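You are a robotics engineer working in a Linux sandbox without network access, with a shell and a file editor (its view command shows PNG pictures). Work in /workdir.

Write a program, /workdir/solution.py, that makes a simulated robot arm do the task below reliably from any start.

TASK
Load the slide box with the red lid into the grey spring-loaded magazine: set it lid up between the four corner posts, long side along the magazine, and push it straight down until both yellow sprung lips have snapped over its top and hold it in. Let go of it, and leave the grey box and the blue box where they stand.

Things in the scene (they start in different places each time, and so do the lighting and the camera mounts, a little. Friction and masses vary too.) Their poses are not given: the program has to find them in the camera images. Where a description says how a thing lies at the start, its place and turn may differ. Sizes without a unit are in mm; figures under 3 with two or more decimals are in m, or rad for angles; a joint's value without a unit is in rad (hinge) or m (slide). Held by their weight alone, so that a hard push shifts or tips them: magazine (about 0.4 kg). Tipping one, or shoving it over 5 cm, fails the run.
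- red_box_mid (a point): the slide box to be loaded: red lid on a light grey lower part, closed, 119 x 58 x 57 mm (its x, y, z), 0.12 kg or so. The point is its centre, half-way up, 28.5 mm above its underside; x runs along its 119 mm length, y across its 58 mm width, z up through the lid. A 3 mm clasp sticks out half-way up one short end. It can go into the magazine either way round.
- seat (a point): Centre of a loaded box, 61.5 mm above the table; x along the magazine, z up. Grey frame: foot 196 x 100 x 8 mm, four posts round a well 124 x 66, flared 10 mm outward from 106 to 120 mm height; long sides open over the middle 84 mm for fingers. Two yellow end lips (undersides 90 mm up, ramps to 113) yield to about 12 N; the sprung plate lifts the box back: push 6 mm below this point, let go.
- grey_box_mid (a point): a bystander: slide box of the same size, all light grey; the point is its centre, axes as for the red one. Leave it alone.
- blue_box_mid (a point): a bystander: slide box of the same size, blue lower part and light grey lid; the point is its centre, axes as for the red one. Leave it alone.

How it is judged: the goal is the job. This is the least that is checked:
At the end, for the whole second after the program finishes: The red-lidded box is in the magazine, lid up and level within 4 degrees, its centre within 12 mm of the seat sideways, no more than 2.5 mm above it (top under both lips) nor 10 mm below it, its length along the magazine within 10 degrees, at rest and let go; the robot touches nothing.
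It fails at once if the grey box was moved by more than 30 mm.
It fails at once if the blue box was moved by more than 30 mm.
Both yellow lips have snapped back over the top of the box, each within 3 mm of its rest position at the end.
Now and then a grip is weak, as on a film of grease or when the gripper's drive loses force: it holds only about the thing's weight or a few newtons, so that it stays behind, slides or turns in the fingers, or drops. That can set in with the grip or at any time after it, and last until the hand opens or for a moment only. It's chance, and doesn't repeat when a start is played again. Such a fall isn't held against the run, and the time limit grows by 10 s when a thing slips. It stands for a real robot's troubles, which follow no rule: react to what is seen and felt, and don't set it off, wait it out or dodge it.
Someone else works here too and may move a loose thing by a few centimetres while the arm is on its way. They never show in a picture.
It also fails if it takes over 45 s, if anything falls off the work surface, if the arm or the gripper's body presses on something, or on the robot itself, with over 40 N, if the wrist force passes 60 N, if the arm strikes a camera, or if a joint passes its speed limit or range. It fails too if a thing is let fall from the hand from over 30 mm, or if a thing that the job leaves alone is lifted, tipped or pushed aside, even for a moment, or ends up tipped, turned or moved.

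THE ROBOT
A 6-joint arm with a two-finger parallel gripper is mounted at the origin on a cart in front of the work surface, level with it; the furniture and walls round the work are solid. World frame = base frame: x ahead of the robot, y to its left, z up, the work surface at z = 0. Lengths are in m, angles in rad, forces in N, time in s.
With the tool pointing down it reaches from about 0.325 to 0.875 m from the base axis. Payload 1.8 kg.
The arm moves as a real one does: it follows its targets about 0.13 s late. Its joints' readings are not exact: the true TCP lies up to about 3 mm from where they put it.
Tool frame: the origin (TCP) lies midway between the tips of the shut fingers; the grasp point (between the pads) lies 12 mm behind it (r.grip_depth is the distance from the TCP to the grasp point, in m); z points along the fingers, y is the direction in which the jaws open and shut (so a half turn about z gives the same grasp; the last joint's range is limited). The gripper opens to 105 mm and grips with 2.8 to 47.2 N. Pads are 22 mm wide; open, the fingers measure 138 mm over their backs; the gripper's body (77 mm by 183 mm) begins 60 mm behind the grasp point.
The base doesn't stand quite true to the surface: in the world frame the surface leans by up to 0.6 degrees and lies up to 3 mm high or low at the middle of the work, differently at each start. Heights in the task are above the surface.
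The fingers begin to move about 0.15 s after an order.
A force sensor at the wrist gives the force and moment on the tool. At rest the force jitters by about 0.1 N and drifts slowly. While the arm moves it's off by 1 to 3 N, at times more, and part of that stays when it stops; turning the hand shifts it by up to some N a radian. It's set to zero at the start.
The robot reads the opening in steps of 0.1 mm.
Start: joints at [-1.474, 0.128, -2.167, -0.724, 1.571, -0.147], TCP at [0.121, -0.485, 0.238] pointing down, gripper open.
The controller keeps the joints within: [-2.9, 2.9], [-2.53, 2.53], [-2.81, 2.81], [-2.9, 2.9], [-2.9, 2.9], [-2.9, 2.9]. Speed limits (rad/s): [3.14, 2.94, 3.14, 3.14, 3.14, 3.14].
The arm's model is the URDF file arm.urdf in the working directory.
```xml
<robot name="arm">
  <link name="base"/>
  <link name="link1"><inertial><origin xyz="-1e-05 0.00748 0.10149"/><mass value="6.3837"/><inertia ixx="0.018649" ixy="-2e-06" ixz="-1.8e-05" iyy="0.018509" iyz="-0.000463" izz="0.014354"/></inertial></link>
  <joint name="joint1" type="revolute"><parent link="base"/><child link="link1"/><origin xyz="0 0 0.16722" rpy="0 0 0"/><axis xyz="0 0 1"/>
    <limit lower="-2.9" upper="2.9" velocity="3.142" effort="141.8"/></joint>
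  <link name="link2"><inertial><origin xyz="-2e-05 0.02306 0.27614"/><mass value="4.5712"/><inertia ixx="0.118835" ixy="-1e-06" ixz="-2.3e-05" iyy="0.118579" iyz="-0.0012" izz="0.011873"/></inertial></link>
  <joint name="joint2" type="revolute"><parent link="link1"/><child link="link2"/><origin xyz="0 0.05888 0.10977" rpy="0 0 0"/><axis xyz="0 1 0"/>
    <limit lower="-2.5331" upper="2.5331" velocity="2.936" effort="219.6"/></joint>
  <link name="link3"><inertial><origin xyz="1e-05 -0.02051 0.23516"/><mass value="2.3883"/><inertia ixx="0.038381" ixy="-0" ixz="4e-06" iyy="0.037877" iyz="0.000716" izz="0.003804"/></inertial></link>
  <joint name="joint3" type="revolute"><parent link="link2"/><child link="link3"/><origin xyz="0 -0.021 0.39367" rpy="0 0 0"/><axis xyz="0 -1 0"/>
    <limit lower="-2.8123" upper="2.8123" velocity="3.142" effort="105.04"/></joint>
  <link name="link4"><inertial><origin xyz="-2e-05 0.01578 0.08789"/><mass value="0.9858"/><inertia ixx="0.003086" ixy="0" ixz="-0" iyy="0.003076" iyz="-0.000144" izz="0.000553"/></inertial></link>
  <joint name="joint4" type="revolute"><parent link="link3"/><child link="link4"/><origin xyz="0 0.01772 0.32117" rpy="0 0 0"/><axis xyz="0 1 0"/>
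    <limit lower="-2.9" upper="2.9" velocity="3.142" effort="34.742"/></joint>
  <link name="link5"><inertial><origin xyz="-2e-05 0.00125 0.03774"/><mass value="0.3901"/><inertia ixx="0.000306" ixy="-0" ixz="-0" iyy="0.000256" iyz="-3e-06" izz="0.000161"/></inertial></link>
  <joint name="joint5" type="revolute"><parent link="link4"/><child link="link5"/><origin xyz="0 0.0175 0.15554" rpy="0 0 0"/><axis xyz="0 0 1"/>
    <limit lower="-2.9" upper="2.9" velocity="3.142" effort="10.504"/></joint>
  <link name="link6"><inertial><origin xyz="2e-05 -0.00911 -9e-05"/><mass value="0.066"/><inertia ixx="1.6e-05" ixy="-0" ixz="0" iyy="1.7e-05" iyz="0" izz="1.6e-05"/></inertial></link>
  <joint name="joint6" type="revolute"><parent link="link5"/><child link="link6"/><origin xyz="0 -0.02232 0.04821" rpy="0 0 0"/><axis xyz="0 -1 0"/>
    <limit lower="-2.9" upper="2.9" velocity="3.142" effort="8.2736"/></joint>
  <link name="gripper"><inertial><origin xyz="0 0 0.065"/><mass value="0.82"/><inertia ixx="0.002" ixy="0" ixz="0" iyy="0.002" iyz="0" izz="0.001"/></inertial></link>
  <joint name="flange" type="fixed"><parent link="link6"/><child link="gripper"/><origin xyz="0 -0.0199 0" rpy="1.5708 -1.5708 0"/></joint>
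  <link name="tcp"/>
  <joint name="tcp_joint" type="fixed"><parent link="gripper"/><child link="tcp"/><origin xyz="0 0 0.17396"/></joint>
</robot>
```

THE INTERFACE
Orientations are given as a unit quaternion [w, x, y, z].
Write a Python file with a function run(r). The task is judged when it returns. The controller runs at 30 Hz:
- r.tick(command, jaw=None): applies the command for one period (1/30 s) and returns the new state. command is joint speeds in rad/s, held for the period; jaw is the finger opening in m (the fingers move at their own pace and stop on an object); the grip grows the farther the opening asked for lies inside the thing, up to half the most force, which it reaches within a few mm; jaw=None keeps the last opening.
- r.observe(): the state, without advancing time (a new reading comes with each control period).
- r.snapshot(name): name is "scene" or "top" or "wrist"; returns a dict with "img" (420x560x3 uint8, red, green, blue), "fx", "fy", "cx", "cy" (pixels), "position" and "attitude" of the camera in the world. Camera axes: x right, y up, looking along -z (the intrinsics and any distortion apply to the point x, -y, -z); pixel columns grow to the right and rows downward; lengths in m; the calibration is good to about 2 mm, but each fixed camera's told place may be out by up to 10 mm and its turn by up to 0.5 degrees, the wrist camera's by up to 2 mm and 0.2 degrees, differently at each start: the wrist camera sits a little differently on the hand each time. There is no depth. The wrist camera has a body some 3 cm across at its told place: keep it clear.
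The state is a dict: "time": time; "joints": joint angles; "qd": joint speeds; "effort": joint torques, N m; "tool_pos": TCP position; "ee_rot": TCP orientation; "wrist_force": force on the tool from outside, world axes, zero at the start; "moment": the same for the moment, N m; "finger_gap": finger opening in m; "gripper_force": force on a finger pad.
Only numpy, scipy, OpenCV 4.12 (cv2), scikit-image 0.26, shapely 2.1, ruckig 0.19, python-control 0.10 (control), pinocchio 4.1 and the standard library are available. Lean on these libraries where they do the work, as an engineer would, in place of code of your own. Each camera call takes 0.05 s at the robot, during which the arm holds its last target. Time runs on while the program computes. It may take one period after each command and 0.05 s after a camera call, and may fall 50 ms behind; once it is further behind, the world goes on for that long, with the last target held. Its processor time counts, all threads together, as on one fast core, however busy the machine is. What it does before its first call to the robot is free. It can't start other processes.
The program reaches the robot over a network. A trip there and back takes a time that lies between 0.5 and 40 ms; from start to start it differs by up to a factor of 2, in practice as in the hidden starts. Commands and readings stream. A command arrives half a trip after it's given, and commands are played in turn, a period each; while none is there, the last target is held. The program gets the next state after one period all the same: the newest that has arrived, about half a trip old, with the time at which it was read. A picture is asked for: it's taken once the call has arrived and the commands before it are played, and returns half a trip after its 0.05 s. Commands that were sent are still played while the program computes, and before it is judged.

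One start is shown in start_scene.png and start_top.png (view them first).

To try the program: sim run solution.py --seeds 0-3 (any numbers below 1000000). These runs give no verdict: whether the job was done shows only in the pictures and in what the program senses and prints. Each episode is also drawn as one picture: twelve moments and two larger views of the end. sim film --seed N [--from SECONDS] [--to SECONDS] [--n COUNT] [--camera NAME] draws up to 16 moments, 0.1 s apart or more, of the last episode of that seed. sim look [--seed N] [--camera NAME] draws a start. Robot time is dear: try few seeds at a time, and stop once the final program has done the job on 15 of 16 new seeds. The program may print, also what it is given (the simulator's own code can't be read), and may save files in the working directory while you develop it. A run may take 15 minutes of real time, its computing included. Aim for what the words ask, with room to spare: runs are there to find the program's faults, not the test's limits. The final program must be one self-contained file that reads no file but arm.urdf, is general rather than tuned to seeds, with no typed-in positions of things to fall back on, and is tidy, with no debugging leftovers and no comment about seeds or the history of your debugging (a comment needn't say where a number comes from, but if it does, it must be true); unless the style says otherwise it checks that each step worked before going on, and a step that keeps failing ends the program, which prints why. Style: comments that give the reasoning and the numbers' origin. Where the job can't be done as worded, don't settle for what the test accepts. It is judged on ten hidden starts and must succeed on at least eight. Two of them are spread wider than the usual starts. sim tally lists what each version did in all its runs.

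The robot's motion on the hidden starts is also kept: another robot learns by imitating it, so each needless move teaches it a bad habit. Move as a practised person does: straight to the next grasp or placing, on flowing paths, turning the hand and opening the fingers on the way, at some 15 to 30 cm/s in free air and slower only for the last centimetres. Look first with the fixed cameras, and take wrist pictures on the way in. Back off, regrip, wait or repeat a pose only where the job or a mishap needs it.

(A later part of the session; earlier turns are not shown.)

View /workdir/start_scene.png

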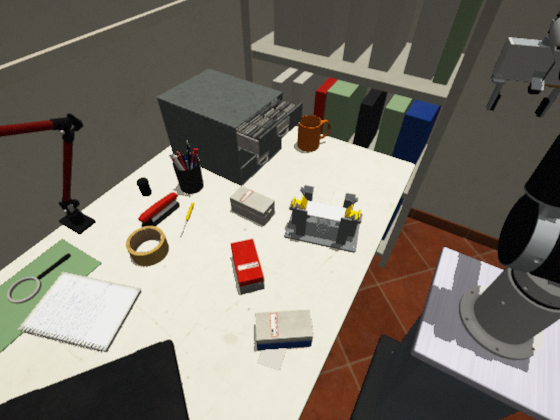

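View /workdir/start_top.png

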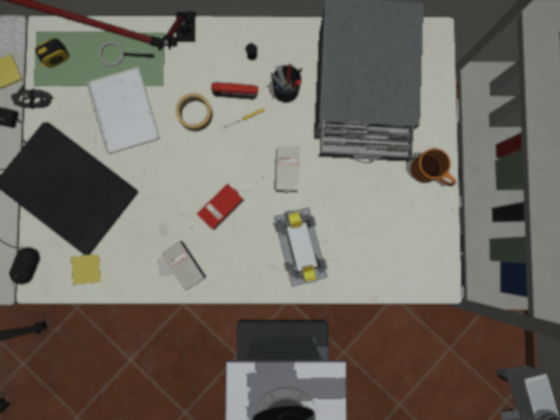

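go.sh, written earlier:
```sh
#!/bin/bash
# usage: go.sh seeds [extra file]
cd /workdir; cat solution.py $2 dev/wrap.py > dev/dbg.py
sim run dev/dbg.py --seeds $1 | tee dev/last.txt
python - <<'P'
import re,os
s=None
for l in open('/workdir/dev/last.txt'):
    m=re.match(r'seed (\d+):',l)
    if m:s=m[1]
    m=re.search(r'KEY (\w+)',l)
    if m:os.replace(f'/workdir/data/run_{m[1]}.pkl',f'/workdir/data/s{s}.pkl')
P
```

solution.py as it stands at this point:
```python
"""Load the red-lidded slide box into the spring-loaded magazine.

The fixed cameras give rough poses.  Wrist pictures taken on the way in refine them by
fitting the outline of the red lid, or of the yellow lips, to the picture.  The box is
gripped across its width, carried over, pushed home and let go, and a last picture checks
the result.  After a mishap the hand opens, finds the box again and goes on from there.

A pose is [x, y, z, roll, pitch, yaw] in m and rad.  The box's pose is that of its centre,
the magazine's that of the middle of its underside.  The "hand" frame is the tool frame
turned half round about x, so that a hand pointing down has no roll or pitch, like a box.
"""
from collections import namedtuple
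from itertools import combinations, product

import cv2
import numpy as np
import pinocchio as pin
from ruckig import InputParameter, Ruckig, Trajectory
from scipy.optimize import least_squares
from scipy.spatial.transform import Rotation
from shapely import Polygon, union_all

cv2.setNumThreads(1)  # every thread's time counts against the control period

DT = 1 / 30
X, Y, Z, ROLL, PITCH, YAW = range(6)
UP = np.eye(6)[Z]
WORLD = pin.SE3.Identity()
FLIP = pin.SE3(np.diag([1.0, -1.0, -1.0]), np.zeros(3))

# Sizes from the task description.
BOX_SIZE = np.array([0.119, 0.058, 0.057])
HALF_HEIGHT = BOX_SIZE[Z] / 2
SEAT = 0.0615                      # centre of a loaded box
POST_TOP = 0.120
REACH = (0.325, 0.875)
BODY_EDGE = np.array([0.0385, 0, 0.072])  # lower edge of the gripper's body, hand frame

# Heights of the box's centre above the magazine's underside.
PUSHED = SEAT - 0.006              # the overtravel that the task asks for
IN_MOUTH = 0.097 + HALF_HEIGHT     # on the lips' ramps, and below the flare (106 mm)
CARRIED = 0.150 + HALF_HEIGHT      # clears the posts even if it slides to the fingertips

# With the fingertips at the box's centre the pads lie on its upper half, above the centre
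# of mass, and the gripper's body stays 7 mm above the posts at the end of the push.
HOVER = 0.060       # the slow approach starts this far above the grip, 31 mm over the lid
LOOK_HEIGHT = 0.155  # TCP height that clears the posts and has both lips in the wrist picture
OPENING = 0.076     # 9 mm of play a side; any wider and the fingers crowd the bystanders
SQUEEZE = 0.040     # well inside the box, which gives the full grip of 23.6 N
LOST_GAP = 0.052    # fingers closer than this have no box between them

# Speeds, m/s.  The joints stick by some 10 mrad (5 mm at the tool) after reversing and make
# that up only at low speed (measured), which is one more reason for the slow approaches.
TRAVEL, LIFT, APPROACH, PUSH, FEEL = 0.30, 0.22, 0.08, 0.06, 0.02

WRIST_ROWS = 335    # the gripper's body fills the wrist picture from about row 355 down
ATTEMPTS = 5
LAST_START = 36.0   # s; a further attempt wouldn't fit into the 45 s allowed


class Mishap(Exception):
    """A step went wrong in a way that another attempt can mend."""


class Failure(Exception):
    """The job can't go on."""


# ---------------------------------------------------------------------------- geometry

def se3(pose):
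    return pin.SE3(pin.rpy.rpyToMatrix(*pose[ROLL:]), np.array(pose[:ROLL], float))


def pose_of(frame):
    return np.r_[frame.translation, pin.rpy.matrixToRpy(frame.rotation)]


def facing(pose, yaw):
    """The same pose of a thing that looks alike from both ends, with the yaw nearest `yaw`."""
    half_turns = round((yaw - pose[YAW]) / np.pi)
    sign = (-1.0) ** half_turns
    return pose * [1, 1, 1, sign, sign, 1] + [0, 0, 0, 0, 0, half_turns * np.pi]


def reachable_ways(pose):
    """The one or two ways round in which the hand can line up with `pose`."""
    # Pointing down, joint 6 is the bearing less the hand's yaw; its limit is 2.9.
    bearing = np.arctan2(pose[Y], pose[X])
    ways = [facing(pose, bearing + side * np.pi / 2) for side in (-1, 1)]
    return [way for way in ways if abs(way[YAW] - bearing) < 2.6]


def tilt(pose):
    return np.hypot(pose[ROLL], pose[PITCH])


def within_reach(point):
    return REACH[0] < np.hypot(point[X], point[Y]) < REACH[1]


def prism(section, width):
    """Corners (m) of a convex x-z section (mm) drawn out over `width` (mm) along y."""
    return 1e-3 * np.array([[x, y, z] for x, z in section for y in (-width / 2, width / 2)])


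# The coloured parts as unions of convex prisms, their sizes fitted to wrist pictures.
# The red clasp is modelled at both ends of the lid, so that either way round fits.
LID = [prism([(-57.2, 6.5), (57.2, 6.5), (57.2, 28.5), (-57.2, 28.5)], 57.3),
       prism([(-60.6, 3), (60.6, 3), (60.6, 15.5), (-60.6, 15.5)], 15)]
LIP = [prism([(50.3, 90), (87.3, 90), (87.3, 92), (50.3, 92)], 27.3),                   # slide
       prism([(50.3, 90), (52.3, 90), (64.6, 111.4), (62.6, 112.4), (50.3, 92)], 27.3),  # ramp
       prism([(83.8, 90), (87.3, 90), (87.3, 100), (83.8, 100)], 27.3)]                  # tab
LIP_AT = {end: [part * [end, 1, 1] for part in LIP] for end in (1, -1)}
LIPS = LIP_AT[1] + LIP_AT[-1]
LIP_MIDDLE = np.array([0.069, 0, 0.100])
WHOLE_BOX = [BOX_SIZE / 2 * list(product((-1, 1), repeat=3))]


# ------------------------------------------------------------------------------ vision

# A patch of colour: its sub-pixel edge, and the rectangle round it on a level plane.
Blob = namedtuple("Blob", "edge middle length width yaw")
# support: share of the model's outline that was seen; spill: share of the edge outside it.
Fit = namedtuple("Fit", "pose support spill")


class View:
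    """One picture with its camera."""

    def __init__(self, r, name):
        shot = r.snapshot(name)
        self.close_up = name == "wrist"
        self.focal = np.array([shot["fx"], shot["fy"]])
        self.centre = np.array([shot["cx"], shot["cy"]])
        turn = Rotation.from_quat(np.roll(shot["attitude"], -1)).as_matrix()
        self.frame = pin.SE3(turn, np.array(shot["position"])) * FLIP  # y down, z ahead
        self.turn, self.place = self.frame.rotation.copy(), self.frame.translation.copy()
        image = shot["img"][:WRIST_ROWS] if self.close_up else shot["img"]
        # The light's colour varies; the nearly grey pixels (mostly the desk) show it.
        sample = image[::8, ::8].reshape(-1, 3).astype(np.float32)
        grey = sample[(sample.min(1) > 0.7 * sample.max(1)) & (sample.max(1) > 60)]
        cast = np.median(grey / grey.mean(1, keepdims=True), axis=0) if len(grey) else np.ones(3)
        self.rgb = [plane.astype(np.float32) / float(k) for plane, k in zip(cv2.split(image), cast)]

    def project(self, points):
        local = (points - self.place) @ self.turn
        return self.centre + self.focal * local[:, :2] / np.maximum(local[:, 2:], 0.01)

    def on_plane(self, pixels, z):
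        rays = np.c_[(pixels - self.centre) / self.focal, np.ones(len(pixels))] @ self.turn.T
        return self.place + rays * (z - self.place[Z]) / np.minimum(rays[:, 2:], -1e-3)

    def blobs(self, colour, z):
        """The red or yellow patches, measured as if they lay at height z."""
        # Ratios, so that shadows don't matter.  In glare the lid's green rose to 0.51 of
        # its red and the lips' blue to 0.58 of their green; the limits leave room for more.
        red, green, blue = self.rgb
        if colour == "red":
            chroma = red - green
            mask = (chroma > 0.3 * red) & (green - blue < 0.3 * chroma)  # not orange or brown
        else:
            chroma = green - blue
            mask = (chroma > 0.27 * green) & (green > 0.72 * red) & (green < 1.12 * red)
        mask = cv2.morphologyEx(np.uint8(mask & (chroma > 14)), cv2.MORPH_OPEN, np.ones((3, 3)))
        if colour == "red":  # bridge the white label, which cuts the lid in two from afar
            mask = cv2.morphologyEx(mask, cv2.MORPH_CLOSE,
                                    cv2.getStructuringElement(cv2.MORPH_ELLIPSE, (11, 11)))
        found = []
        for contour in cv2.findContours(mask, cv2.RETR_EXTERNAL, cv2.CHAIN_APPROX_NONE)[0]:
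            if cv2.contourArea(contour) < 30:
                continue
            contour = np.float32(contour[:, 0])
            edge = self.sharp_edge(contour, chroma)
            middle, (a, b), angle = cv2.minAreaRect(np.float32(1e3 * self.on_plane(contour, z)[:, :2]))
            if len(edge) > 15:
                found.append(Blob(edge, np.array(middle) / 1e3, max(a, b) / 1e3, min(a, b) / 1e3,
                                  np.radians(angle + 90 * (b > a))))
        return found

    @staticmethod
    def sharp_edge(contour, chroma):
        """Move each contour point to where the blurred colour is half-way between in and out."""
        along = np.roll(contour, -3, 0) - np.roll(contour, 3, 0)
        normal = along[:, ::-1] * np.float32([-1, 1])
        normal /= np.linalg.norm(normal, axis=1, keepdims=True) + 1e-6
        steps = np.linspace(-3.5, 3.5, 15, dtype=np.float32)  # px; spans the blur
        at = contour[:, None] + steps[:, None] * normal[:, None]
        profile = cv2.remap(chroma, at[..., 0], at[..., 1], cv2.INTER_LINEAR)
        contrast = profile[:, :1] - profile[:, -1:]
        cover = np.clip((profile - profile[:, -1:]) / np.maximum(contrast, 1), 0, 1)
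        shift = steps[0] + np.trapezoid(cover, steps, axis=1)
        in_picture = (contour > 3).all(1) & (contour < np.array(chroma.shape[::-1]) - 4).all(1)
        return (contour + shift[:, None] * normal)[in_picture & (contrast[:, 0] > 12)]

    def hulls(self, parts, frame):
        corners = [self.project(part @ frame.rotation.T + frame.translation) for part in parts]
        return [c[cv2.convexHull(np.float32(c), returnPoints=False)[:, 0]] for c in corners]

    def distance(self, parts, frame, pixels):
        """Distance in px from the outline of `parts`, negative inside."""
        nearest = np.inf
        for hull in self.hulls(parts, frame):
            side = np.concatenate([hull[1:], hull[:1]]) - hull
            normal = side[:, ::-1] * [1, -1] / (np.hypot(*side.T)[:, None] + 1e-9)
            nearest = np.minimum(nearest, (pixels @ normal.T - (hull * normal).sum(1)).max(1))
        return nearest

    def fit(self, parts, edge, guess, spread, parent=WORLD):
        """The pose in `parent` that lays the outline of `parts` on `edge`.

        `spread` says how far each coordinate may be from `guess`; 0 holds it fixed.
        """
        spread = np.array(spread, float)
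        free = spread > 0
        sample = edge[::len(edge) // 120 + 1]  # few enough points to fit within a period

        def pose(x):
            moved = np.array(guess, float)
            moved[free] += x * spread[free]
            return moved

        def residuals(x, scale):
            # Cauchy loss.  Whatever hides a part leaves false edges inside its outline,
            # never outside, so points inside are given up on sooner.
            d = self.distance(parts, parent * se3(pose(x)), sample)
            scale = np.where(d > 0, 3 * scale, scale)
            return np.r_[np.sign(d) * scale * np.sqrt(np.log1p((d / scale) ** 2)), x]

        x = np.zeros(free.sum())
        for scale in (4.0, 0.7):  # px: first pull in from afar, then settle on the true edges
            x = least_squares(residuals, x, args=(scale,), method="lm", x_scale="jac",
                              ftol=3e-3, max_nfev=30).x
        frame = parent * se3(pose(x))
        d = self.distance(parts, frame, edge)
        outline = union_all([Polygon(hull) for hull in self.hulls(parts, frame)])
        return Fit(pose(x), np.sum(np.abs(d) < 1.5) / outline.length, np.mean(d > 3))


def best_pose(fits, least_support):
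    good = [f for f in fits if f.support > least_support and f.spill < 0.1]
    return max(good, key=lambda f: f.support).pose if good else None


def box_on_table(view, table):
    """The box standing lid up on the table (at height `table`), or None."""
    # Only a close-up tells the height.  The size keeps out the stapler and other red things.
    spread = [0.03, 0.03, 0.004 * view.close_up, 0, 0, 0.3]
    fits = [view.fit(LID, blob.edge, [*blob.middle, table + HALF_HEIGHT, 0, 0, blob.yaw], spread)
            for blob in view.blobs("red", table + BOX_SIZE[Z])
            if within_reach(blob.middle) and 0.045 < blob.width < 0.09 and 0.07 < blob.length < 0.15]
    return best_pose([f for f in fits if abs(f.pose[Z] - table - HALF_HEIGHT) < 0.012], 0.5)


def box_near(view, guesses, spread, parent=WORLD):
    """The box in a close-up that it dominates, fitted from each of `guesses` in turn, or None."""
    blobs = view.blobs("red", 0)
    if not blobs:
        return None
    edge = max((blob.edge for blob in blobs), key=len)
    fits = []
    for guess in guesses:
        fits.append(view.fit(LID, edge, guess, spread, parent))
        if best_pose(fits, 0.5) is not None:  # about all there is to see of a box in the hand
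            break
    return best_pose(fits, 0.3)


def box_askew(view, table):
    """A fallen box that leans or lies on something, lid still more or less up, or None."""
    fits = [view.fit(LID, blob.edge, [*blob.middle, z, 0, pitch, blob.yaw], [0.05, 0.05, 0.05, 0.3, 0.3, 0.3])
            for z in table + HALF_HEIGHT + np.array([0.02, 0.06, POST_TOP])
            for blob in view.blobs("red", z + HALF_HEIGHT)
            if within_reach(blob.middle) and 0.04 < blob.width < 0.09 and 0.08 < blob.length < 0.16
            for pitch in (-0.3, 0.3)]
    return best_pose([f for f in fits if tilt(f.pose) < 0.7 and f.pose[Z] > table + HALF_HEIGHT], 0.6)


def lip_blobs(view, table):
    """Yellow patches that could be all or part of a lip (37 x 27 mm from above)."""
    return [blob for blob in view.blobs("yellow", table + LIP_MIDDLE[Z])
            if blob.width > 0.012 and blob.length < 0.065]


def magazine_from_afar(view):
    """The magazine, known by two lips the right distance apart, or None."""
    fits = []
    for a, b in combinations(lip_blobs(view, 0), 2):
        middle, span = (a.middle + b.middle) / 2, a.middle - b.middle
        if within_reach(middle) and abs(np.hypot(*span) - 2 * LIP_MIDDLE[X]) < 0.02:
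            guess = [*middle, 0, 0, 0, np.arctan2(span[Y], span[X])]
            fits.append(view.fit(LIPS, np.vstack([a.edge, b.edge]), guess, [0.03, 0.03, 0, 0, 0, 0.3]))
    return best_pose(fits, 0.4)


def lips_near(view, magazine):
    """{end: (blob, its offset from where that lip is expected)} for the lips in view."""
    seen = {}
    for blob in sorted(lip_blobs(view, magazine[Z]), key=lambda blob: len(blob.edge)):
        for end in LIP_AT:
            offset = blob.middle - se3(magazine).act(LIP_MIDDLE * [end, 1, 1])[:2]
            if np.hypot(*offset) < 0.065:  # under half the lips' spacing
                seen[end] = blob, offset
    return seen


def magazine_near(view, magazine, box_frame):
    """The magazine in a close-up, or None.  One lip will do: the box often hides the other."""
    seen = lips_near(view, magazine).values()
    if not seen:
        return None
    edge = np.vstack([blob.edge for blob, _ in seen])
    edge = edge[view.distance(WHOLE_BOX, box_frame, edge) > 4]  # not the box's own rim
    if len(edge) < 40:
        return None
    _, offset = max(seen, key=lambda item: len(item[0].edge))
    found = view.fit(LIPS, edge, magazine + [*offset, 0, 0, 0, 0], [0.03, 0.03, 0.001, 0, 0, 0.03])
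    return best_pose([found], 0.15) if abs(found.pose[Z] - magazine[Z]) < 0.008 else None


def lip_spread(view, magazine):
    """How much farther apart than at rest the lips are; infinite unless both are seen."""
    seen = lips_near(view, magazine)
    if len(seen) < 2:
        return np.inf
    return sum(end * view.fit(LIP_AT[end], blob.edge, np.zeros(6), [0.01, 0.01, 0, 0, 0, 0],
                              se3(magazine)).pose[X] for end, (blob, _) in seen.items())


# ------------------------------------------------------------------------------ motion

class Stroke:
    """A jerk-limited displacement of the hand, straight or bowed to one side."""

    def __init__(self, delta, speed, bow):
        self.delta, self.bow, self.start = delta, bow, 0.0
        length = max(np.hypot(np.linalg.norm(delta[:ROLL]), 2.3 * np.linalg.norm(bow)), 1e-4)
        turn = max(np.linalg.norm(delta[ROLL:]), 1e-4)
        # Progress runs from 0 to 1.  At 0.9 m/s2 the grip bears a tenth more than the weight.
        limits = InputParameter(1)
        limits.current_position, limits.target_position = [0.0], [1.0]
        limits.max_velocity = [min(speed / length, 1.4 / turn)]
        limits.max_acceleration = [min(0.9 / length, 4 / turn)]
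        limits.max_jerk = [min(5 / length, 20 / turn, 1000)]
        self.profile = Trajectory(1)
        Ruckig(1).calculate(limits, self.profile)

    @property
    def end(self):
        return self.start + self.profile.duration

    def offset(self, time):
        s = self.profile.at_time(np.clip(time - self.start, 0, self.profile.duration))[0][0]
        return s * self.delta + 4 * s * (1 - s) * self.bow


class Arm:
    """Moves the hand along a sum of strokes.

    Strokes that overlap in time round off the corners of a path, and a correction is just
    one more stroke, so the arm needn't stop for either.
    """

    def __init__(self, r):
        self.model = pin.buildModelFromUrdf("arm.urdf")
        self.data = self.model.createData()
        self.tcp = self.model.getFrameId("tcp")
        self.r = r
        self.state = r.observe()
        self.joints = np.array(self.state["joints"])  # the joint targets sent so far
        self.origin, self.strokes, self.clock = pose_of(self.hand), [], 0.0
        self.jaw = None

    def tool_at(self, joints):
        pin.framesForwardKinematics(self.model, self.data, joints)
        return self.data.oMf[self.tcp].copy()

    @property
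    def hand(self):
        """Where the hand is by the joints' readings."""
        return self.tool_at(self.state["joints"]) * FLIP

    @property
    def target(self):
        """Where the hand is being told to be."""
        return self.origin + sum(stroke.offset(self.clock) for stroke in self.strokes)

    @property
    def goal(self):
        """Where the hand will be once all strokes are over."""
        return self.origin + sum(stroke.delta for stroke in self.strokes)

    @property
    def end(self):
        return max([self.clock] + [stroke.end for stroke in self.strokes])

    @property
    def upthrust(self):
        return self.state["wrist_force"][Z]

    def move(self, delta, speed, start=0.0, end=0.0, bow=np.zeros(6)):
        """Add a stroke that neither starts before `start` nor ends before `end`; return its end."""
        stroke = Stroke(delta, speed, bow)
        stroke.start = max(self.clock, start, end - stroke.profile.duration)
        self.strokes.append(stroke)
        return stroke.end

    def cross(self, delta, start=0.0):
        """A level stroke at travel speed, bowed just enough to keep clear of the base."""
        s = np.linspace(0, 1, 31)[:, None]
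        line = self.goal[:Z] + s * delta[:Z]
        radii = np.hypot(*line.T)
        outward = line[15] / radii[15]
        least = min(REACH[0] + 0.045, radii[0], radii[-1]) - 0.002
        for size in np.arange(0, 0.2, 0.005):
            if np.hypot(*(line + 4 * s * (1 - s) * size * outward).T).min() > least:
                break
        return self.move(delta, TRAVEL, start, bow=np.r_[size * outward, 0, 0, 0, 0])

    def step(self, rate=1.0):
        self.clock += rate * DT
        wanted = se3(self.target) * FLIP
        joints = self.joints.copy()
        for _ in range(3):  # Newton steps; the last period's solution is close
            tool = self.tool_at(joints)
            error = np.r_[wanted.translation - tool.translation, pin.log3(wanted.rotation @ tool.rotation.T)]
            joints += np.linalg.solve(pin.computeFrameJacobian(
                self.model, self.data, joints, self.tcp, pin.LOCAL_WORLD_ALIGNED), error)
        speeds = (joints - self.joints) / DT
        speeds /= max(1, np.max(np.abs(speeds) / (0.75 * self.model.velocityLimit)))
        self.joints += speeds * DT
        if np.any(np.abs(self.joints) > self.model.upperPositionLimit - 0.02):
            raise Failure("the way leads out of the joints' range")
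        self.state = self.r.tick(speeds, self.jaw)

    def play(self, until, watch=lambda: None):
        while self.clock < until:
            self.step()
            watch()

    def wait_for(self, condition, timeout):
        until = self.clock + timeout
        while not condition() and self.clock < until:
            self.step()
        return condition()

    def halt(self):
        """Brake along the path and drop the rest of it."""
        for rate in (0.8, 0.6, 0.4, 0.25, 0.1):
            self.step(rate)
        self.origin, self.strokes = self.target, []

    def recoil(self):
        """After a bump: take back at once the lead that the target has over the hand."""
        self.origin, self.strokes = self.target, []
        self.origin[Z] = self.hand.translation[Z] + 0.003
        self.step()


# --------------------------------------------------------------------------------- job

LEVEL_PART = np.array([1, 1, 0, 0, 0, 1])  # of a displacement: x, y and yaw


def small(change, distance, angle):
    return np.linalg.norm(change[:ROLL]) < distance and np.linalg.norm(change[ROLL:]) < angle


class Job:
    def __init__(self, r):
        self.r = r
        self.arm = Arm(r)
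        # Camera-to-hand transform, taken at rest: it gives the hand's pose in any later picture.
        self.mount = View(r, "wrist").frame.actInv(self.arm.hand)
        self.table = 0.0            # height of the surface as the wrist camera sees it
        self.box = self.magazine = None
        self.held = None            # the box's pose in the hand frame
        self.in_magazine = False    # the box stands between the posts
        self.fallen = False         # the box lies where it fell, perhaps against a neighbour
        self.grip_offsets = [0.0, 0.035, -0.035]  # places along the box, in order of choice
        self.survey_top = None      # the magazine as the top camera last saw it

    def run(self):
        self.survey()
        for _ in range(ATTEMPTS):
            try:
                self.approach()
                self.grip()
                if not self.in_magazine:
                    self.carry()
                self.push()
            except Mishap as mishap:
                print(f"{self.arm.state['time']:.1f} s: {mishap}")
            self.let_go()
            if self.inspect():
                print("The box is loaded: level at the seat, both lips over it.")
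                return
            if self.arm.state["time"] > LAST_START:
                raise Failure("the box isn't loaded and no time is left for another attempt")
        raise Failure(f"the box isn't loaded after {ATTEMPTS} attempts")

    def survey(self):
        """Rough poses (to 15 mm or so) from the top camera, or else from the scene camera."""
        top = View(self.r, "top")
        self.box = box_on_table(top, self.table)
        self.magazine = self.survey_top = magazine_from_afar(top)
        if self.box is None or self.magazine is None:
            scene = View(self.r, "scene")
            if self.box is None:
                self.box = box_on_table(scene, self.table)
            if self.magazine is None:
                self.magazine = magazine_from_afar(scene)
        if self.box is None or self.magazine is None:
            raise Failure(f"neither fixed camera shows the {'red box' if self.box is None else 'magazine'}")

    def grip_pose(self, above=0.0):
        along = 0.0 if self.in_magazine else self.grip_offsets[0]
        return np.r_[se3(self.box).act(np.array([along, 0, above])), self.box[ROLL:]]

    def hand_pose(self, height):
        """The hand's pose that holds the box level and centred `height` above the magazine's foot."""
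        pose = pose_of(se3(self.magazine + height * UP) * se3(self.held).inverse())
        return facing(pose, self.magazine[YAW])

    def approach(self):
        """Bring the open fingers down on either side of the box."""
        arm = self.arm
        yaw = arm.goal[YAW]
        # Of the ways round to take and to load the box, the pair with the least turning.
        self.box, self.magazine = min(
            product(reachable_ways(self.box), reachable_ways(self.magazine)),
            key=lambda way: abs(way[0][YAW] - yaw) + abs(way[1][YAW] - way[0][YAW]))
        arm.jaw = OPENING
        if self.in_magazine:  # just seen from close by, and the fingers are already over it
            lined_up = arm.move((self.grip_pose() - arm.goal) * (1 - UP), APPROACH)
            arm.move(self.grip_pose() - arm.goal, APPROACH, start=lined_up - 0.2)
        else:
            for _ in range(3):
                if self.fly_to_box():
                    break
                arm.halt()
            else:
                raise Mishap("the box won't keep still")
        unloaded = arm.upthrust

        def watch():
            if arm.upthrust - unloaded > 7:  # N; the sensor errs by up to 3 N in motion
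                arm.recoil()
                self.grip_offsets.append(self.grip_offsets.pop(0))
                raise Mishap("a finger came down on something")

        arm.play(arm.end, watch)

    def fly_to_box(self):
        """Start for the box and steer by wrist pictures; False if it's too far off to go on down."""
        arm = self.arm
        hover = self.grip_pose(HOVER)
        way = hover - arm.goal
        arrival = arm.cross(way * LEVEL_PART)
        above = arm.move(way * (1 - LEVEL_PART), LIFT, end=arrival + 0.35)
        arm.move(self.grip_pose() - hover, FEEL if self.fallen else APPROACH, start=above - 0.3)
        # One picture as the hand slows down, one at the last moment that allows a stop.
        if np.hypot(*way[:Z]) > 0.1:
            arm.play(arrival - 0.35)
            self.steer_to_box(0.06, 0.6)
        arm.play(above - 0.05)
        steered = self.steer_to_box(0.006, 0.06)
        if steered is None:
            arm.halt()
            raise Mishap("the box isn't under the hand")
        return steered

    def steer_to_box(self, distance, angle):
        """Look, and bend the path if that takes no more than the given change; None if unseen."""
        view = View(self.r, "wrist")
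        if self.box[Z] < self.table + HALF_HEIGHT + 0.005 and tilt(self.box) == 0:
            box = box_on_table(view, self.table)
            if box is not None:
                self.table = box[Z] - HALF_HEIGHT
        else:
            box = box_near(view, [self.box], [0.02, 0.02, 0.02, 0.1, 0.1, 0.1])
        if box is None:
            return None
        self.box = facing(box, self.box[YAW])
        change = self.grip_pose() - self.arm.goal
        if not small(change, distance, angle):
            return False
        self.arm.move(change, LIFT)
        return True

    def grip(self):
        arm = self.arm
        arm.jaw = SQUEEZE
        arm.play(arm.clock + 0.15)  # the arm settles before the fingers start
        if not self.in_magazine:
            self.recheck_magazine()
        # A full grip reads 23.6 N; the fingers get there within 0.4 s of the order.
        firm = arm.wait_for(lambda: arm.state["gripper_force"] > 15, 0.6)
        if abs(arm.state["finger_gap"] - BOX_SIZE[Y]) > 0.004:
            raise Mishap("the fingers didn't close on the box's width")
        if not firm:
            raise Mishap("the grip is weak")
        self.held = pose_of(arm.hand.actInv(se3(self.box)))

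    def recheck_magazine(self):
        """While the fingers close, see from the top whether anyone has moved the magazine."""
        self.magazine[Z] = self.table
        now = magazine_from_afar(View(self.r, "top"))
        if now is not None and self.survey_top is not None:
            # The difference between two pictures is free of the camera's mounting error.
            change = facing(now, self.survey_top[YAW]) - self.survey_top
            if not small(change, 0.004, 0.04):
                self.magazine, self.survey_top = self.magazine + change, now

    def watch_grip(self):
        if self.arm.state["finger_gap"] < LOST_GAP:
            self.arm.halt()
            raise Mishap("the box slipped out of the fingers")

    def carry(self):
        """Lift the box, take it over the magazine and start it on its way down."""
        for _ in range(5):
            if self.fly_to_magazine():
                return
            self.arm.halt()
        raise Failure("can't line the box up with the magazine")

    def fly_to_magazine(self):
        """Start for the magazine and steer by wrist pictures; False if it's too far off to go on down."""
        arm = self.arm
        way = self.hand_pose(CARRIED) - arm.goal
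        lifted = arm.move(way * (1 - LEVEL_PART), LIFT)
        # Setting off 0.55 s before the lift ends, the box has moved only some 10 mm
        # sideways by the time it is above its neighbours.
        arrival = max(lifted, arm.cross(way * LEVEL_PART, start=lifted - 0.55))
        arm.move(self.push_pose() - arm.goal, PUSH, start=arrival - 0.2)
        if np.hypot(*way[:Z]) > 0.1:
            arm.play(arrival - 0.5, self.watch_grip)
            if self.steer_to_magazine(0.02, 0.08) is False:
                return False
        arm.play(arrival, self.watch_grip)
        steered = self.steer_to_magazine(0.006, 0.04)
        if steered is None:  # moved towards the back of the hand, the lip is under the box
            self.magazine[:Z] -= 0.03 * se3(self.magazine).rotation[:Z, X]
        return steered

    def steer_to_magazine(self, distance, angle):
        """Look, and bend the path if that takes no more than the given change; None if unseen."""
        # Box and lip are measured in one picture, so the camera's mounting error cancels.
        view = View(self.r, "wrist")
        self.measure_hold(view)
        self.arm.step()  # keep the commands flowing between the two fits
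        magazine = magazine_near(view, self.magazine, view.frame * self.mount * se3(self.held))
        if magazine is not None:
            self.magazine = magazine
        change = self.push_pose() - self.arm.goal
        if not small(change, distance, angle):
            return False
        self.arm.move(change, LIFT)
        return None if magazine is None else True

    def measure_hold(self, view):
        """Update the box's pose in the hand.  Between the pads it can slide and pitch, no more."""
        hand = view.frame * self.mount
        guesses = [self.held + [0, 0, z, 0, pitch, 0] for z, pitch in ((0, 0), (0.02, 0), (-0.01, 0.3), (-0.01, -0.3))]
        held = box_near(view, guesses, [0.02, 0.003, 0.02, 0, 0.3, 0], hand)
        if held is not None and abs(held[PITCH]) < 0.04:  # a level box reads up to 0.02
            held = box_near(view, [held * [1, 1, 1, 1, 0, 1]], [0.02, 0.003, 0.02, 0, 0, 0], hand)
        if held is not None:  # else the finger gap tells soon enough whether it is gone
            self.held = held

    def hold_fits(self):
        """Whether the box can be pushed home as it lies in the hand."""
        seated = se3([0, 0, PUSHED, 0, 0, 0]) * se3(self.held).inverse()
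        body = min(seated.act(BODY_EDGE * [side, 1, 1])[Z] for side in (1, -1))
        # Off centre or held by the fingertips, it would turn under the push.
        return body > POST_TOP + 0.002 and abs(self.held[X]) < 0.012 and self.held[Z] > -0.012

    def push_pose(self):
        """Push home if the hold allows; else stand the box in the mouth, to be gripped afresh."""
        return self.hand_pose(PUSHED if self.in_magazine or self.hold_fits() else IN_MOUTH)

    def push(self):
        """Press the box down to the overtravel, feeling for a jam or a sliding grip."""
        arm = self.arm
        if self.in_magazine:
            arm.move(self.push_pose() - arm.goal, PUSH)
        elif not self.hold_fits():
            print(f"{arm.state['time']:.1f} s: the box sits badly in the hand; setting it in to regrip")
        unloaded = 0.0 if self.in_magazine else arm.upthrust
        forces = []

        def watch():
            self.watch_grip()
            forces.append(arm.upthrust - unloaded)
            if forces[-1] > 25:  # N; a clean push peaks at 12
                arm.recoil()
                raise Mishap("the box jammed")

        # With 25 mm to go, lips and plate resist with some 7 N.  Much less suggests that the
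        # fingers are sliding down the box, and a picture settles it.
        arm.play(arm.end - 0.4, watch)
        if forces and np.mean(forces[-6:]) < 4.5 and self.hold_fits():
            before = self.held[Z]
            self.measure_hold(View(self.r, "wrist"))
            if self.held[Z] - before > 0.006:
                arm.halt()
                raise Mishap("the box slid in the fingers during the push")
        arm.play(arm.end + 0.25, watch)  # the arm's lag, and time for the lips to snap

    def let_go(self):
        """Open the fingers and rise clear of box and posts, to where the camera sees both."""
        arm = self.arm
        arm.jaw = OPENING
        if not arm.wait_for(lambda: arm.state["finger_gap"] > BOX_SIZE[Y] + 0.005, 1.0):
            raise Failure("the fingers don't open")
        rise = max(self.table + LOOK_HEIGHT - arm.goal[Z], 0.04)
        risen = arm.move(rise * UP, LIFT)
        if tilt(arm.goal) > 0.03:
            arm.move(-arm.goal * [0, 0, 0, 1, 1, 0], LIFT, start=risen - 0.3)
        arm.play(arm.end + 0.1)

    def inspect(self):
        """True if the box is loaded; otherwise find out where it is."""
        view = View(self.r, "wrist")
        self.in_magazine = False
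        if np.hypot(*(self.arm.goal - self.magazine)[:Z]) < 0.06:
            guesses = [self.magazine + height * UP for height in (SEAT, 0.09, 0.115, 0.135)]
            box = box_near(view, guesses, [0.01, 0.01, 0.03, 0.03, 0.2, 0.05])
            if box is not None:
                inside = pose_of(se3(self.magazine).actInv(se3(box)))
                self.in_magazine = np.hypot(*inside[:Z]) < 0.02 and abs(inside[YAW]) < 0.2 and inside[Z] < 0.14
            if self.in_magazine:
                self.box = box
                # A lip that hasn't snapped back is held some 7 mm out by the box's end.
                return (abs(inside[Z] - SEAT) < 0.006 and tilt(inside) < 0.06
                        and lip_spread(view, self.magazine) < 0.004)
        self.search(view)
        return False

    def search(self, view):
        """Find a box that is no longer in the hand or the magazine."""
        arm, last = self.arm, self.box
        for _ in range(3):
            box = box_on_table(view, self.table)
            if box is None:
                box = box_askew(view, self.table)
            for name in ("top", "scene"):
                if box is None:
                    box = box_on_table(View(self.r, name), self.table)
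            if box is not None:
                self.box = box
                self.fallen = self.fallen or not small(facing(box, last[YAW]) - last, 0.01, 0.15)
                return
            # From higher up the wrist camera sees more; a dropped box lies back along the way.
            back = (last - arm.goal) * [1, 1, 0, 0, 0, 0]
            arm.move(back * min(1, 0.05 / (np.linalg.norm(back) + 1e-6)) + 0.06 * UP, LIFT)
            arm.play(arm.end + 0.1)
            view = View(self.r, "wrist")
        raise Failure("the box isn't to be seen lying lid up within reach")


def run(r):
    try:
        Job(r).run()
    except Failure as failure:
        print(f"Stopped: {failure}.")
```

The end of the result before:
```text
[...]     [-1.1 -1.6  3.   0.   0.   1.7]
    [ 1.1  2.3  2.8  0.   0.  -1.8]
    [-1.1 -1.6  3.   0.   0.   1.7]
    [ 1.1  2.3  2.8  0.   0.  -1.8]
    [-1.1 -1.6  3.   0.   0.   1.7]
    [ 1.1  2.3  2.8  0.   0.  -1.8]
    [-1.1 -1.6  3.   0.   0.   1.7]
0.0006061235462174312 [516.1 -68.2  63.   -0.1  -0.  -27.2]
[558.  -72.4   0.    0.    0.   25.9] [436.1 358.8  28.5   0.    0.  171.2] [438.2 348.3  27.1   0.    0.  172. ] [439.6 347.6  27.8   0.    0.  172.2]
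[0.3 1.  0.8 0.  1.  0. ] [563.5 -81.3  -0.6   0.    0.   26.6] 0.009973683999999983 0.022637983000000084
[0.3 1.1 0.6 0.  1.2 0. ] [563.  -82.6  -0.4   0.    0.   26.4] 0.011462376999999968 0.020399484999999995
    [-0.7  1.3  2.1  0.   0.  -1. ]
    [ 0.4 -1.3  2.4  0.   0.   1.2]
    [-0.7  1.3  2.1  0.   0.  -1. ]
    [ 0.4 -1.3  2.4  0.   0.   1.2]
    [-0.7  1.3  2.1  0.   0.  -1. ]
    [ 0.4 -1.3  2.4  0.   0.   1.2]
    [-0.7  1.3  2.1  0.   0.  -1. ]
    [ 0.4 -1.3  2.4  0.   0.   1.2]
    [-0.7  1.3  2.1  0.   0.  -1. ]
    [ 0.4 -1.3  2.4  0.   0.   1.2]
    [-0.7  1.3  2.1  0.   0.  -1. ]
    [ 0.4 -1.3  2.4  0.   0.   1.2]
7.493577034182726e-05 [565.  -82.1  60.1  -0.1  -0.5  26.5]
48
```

```bash
cd /workdir; python - <<'E'
s=open('solution.py').read()
def rep(a,b):
    global s
    assert s.count(a)==1,a
    s=s.replace(a,b)
rep("[0.03, 0.03, 0.001, 0, 0, 0.03]","[0.03, 0.03, 0.002, 0, 0, 0.06]")
rep('''                if not self.in_magazine:
                    self.carry()
                self.push()
''','''                self.load()
''')
rep('''        arm.move(self.grip_pose() - hover, FEEL if self.fallen else APPROACH, start=above - 0.3)
''','''        # Beside a fallen box there may be no room, so there the fingertips feel their way past the lid.
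        legs = [(0.4, APPROACH), (0.25, FEEL), (0.35, APPROACH)] if self.fallen else [(1.0, APPROACH)]
        start = above - 0.3
        for share, speed in legs:
            start = arm.move(share * (self.grip_pose() - hover), speed, start) - 0.1
''')
rep('''    def carry(self):
        """Lift the box, take it over the magazine and start it on its way down."""
        for _ in range(5):
            if self.fly_to_magazine():
                return
            self.arm.halt()
        raise Failure("can't line the box up with the magazine")
''','''    def load(self):
        """Take the gripped box into the magazine, as far as the hold on it allows."""
        arm = self.arm
        if self.in_magazine:
            arm.move(self.push_pose() - arm.goal, PUSH)
            self.push()
            return
        for _ in range(6):
            if not self.fly_to_magazine():
                arm.halt()
            elif self.push():
                return
        raise Failure("can't get the box between the posts")
''')
a=s.index("    def push(self):");b=s.index("    def let_go")
s=s[:a]+'''    def push(self):
        """Follow the box down, feeling for a jam or a sliding grip; False if it met the posts' tops."""
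        arm = self.arm
        unloaded = 0.0 if self.in_magazine else arm.upthrust
        forces = [0.0]

        def descend(until):
            while arm.clock < until and forces[-1] < 25:  # N; a clean push peaks at 12
                arm.step()
                self.watch_grip()
                forces.append(arm.upthrust - unloaded)
            return forces[-1] < 25

        # With 20 mm to go, lips and plate resist with some 7 N.  Much less suggests that the
        # fingers are sliding down the box, and a picture settles it.
        if descend(arm.end - 0.4) and np.mean(forces[-6:]) < 4.5 and self.hold_fits():
            before = self.held[Z]
            self.measure_hold(View(self.r, "wrist"))
            if self.held[Z] - before > 0.006:
                arm.halt()
                raise Mishap("the box slid in the fingers during the push")
        if descend(arm.end + 0.25):  # the arm's lag, and time for the lips to snap
            if not self.hold_fits():
                self.report("the box sat badly in the hand, so it is set in to be gripped afresh")
            return True
        arm.recoil()
        self.report("the box met something hard")
        # Only a box that is between the posts may be let go.
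        return arm.target[Z] < self.hand_pose(IN_MOUTH)[Z] + 0.005

'''+s[b:]
rep('''                print(f"{self.arm.state['time']:.1f} s: {mishap}")''','''                self.report(mishap)''')
rep('''                print("The box is loaded: level at the seat, both lips over it.")''','''                self.report("the box is loaded: level at the seat, both lips over it")''')
rep('''    def survey(self):''','''    def report(self, news):
        print(f"{self.arm.state['time']:.1f} s: {news}")

    def survey(self):''')
open('solution.py','w').write(s)
E
dev/go.sh 2-7
```

```text
seed 2: ran (17.15 s)
  peaks (forces smoothed over 0.04 s; joint_speed as a share of its limit): {'wrist_N': 9.18, 'joint_speed': 0.25}; upsets: ['red_box was moved 19 mm at 3.4 s']
  printed:
      0.00 box_on_table [675.4 184.   28.5   0.    0.    3.6] 0.86/0.00
      0.00 magazine_from_afar [ 502.  -136.6    0.     0.     0.   156.5] 0.73/0.00
      3.19 box_on_table [662.1 182.8  24.7   0.    0.    3.7] 0.97/0.00
      3.92 box_on_table [679.6 171.7  26.4   0.    0.    3.8] 0.98/0.00
      4.99 box_on_table [679.4 171.5  27.1   0.    0.    3.7] 0.78/0.00
      5.96 magazine_from_afar [ 501.7 -136.2    0.     0.     0.   156.4] 0.76/0.00
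    6.8 s: the box slipped out of the fingers
      7.92 box_on_table [679.6 170.4  26.5   0.    0.    3.6] 0.97/0.00
      8.72 box_on_table [679.6 170.2  26.5   0.    0.    3.6] 0.80/0.00
      9.68 magazine_from_afar [ 501.7 -136.3    0.     0.     0.   156.4] 0.75/0.00
      11.62 box_near [ 1.8 -0.8  2.5  0.   0.3  0.1] 0.63/0.00
      11.62 box_near [ 1.9 -0.8  2.4  0.   0.   0.1] 0.63/0.00
      11.72 magazine_near [ 491.7 -138.4   -3.1    0.     0.   -22.9] 0.48/0.00
      12.18 box_near [ 1.8 -0.7  2.5  0.   0.3  0.1] 0.63/0.00
      12.18 box_near [ 1.9 -0.7  2.3  0.   0.   0.1] 0.63/0.00
      12.28 magazine_near [ 491.6 -137.1   -2.3    0.     0.   -22.7] 0.28/0.00
      15.78 box_near [ 492.4 -137.9   58.1   -0.     0.3  -22.8] 0.81/0.00
      15.78 lip_spread -0.1 0.57/0.00 0.95/0.00
    15.8 s: the box is loaded: level at the seat, both lips over it
    KEY 063e6e1c
seed 3: ran (12.33 s)
  peaks (forces smoothed over 0.04 s; joint_speed as a share of its limit): {'wrist_N': 9.09, 'joint_speed': 0.25}; upsets: ['red_box was moved 25 mm at 2.6 s']
  printed:
      0.00 box_on_table [706.4  36.9  28.5   0.    0.   87.4] 0.89/0.00
      0.00 magazine_from_afar [ 446.8 -273.3    0.     0.     0.  -175.5] 0.75/0.00
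      2.92 box_on_table [690.3  68.1  26.6   0.    0.   88.5] 0.93/0.00
      3.62 box_on_table [691.3  67.1  26.4   0.    0.   88.7] 0.93/0.00
      4.62 magazine_from_afar [ 446.8 -273.3    0.     0.     0.  -175.4] 0.74/0.00
      6.76 box_near [ 0.4 -0.3  2.6  0.1  1.7 -0. ] 0.57/0.00
      6.76 box_near [ 0.6 -0.3  2.   0.1  0.  -0. ] 0.56/0.00
      6.86 magazine_near [ 444.8 -263.    -3.9    0.     0.  -174.6] 0.39/0.00
      7.33 box_near [ 0.4 -0.3  2.7  0.1  1.8 -0. ] 0.57/0.00
      7.33 box_near [ 0.7 -0.3  2.   0.1  0.  -0. ] 0.57/0.00
      7.42 magazine_near [ 444.7 -262.2   -3.4    0.     0.  -174.9] 0.38/0.00
      10.96 box_near [ 444.9 -262.1   57.    -0.9   -0.3 -174.9] 0.81/0.00
      10.96 lip_spread -0.4 0.48/0.00 0.95/0.00
    11.0 s: the box is loaded: level at the seat, both lips over it
    KEY c9ea286e
seed 4: ran (12.6 s, 0.05 s of it while the program computed)
  peaks (forces smoothed over 0.04 s; joint_speed as a share of its limit): {'wrist_N': 9.88, 'joint_speed': 0.26}
  printed:
      0.00 box_on_table [562.3 270.2  28.5   0.    0.   28.2] 0.78/0.00
      0.00 magazine_from_afar [ 536.2 -135.7    0.     0.     0.   155.6] 0.79/0.00
      3.22 box_on_table [565.6 269.3  27.4   0.    0.   28.8] 0.97/0.00
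      3.95 box_on_table [566.8 268.1  27.7   0.    0.   28.9] 0.81/0.00
      4.91 magazine_from_afar [ 536.2 -135.7    0.     0.     0.   155.6] 0.79/0.00
      7.01 box_near [ 0.5 -0.4  1.3 -0.   0.9 -0.1] 0.62/0.00
      7.01 box_near [ 0.7 -0.4  1.  -0.   0.  -0.1] 0.62/0.00
      7.11 magazine_near [ 544.9 -139.7   -1.4    0.     0.   -22.9] 0.46/0.00
      7.58 box_near [ 0.5 -0.4  1.3 -0.   1.1 -0.1] 0.62/0.00
      7.58 box_near [ 0.7 -0.4  0.9 -0.   0.  -0.1] 0.63/0.00
      7.67 magazine_near [ 544.4 -139.2    0.2    0.     0.   -23.1] 0.32/0.00
      11.18 box_near [ 545.2 -139.3   62.1   -0.3    0.2  -23.1] 0.81/0.00
      11.18 lip_spread 0.8 0.51/0.00 0.94/0.00
    11.2 s: the box is loaded: level at the seat, both lips over it
    KEY 9c22b285
seed 5: ran (12.38 s)
  peaks (forces smoothed over 0.04 s; joint_speed as a share of its limit): {'wrist_N': 8.94, 'joint_speed': 0.27}
  printed:
      0.00 box_on_table [661.9 167.5  28.5   0.    0.  143.1] 0.76/0.00
      0.00 magazine_from_afar [ 516.9 -179.3    0.     0.     0.   167.4] 0.82/0.00
      3.12 box_on_table [660.4 170.2  23.1   0.    0.  144.4] 0.83/0.00
      3.85 box_on_table [661.1 168.3  26.2   0.    0.  144.7] 0.78/0.00
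      4.82 magazine_from_afar [ 516.9 -179.3    0.     0.     0.   167.3] 0.82/0.00
      6.82 box_near [ 2.4 -0.8 -1.6  0.1  1.8 -0.2] 0.59/0.00
      6.82 box_near [ 2.6 -0.8 -2.2  0.1  0.  -0.2] 0.59/0.00
      6.92 magazine_near [ 519.3 -181.6   -6.     0.     0.   -11.6] 0.49/0.00
      7.38 box_near [ 2.3 -0.7 -1.7  0.1  2.1 -0.2] 0.59/0.00
      7.38 box_near [ 2.6 -0.7 -2.3  0.1  0.  -0.2] 0.60/0.00
      7.48 magazine_near [ 519.3 -180.2   -2.9    0.     0.   -11.9] 0.28/0.00
      11.02 box_near [ 520.3 -181.    56.6    0.1   -0.   -11.8] 0.82/0.00
      11.02 lip_spread -0.7 0.57/0.00 0.94/0.00
    11.0 s: the box is loaded: level at the seat, both lips over it
    KEY 966ea669
seed 6: ran (12.19 s)
  peaks (forces smoothed over 0.04 s; joint_speed as a share of its limit): {'wrist_N': 9.77, 'joint_speed': 0.28}
  printed:
      0.00 box_on_table [541.1 176.1  28.5   0.    0.  165.3] 0.84/0.00
      0.00 magazine_from_afar [ 535.3 -203.8    0.     0.     0.   173.2] 0.80/0.00
      2.92 box_on_table [538.1 181.1  28.9   0.    0.  166. ] 0.91/0.00
      3.62 box_on_table [538.9 179.1  30.9   0.    0.  166.2] 0.77/0.00
      4.62 magazine_from_afar [ 535.2 -203.8    0.     0.     0.   173.1] 0.79/0.00
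      6.65 box_near [ 2.5 -1.   2.   0.1  1.4 -0.2] 0.58/0.00
      6.65 box_near [ 2.7 -1.   1.5  0.1  0.  -0.2] 0.58/0.00
      6.75 magazine_near [ 533.6 -198.7    1.4    0.     0.    -5.9] 0.49/0.00
      7.22 box_near [ 2.4 -0.9  2.   0.1  1.3 -0.2] 0.58/0.00
      7.22 box_near [ 2.7 -0.9  1.5  0.1  0.  -0.2] 0.59/0.00
      7.32 magazine_near [ 533.3 -198.1    3.     0.     0.    -6.5] 0.32/0.00
      10.82 box_near [ 534.5 -198.2   63.8   -0.     0.1   -6.5] 0.81/0.00
      10.82 lip_spread 0.1 0.54/0.00 0.94/0.00
    10.8 s: the box is loaded: level at the seat, both lips over it
    KEY b3cbe4e6
seed 7: ran (11.63 s)
  peaks (forces smoothed over 0.04 s; joint_speed as a share of its limit): {'wrist_N': 9.32, 'joint_speed': 0.3}
  printed:
      0.00 box_on_table [505.1 114.5  28.5   0.    0.   39. ] 0.70/0.00
      0.00 magazine_from_afar [ 521.9 -161.6    0.     0.     0.   164.4] 0.81/0.00
      2.69 box_on_table [499.3 117.1  28.5   0.    0.   39. ] 0.97/0.00
      3.39 box_on_table [500.2 115.7  29.3   0.    0.   39. ] 0.81/0.00
      4.39 magazine_from_afar [ 522.  -161.7    0.     0.     0.   164.5] 0.81/0.00
      6.06 box_near [ 1.   0.2  1.7 -0.1 -0.1 -0.1] 0.62/0.00
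      6.06 box_near [ 0.9  0.2  1.7 -0.1 -0.  -0.1] 0.62/0.00
      6.16 magazine_near [ 517.8 -159.6   -0.9    0.     0.   -14.6] 0.44/0.00
      6.62 box_near [ 0.9  0.3  1.6 -0.1  0.3 -0.1] 0.62/0.00
      6.62 box_near [ 0.9  0.3  1.5 -0.1  0.  -0.1] 0.62/0.00
      6.72 magazine_near [ 517.3 -159.8    0.2    0.     0.   -14.8] 0.33/0.00
      10.26 box_near [ 518.  -160.    60.4   -0.    -0.4  -14.6] 0.81/0.00
      10.26 lip_spread -0.3 0.55/0.00 0.95/0.00
    10.3 s: the box is loaded: level at the seat, both lips over it
    KEY a9f707ad
seed 2 drawn, picture: /workdir/pics/film_11_2.png
seed 3 drawn, picture: /workdir/pics/film_11_3.png
seed 4 drawn, picture: /workdir/pics/film_11_4.png
seed 5 drawn, picture: /workdir/pics/film_11_5.png
seed 6 drawn, picture: /workdir/pics/film_11_6.png
seed 7 drawn, picture: /workdir/pics/film_11_7.png
6 run
```

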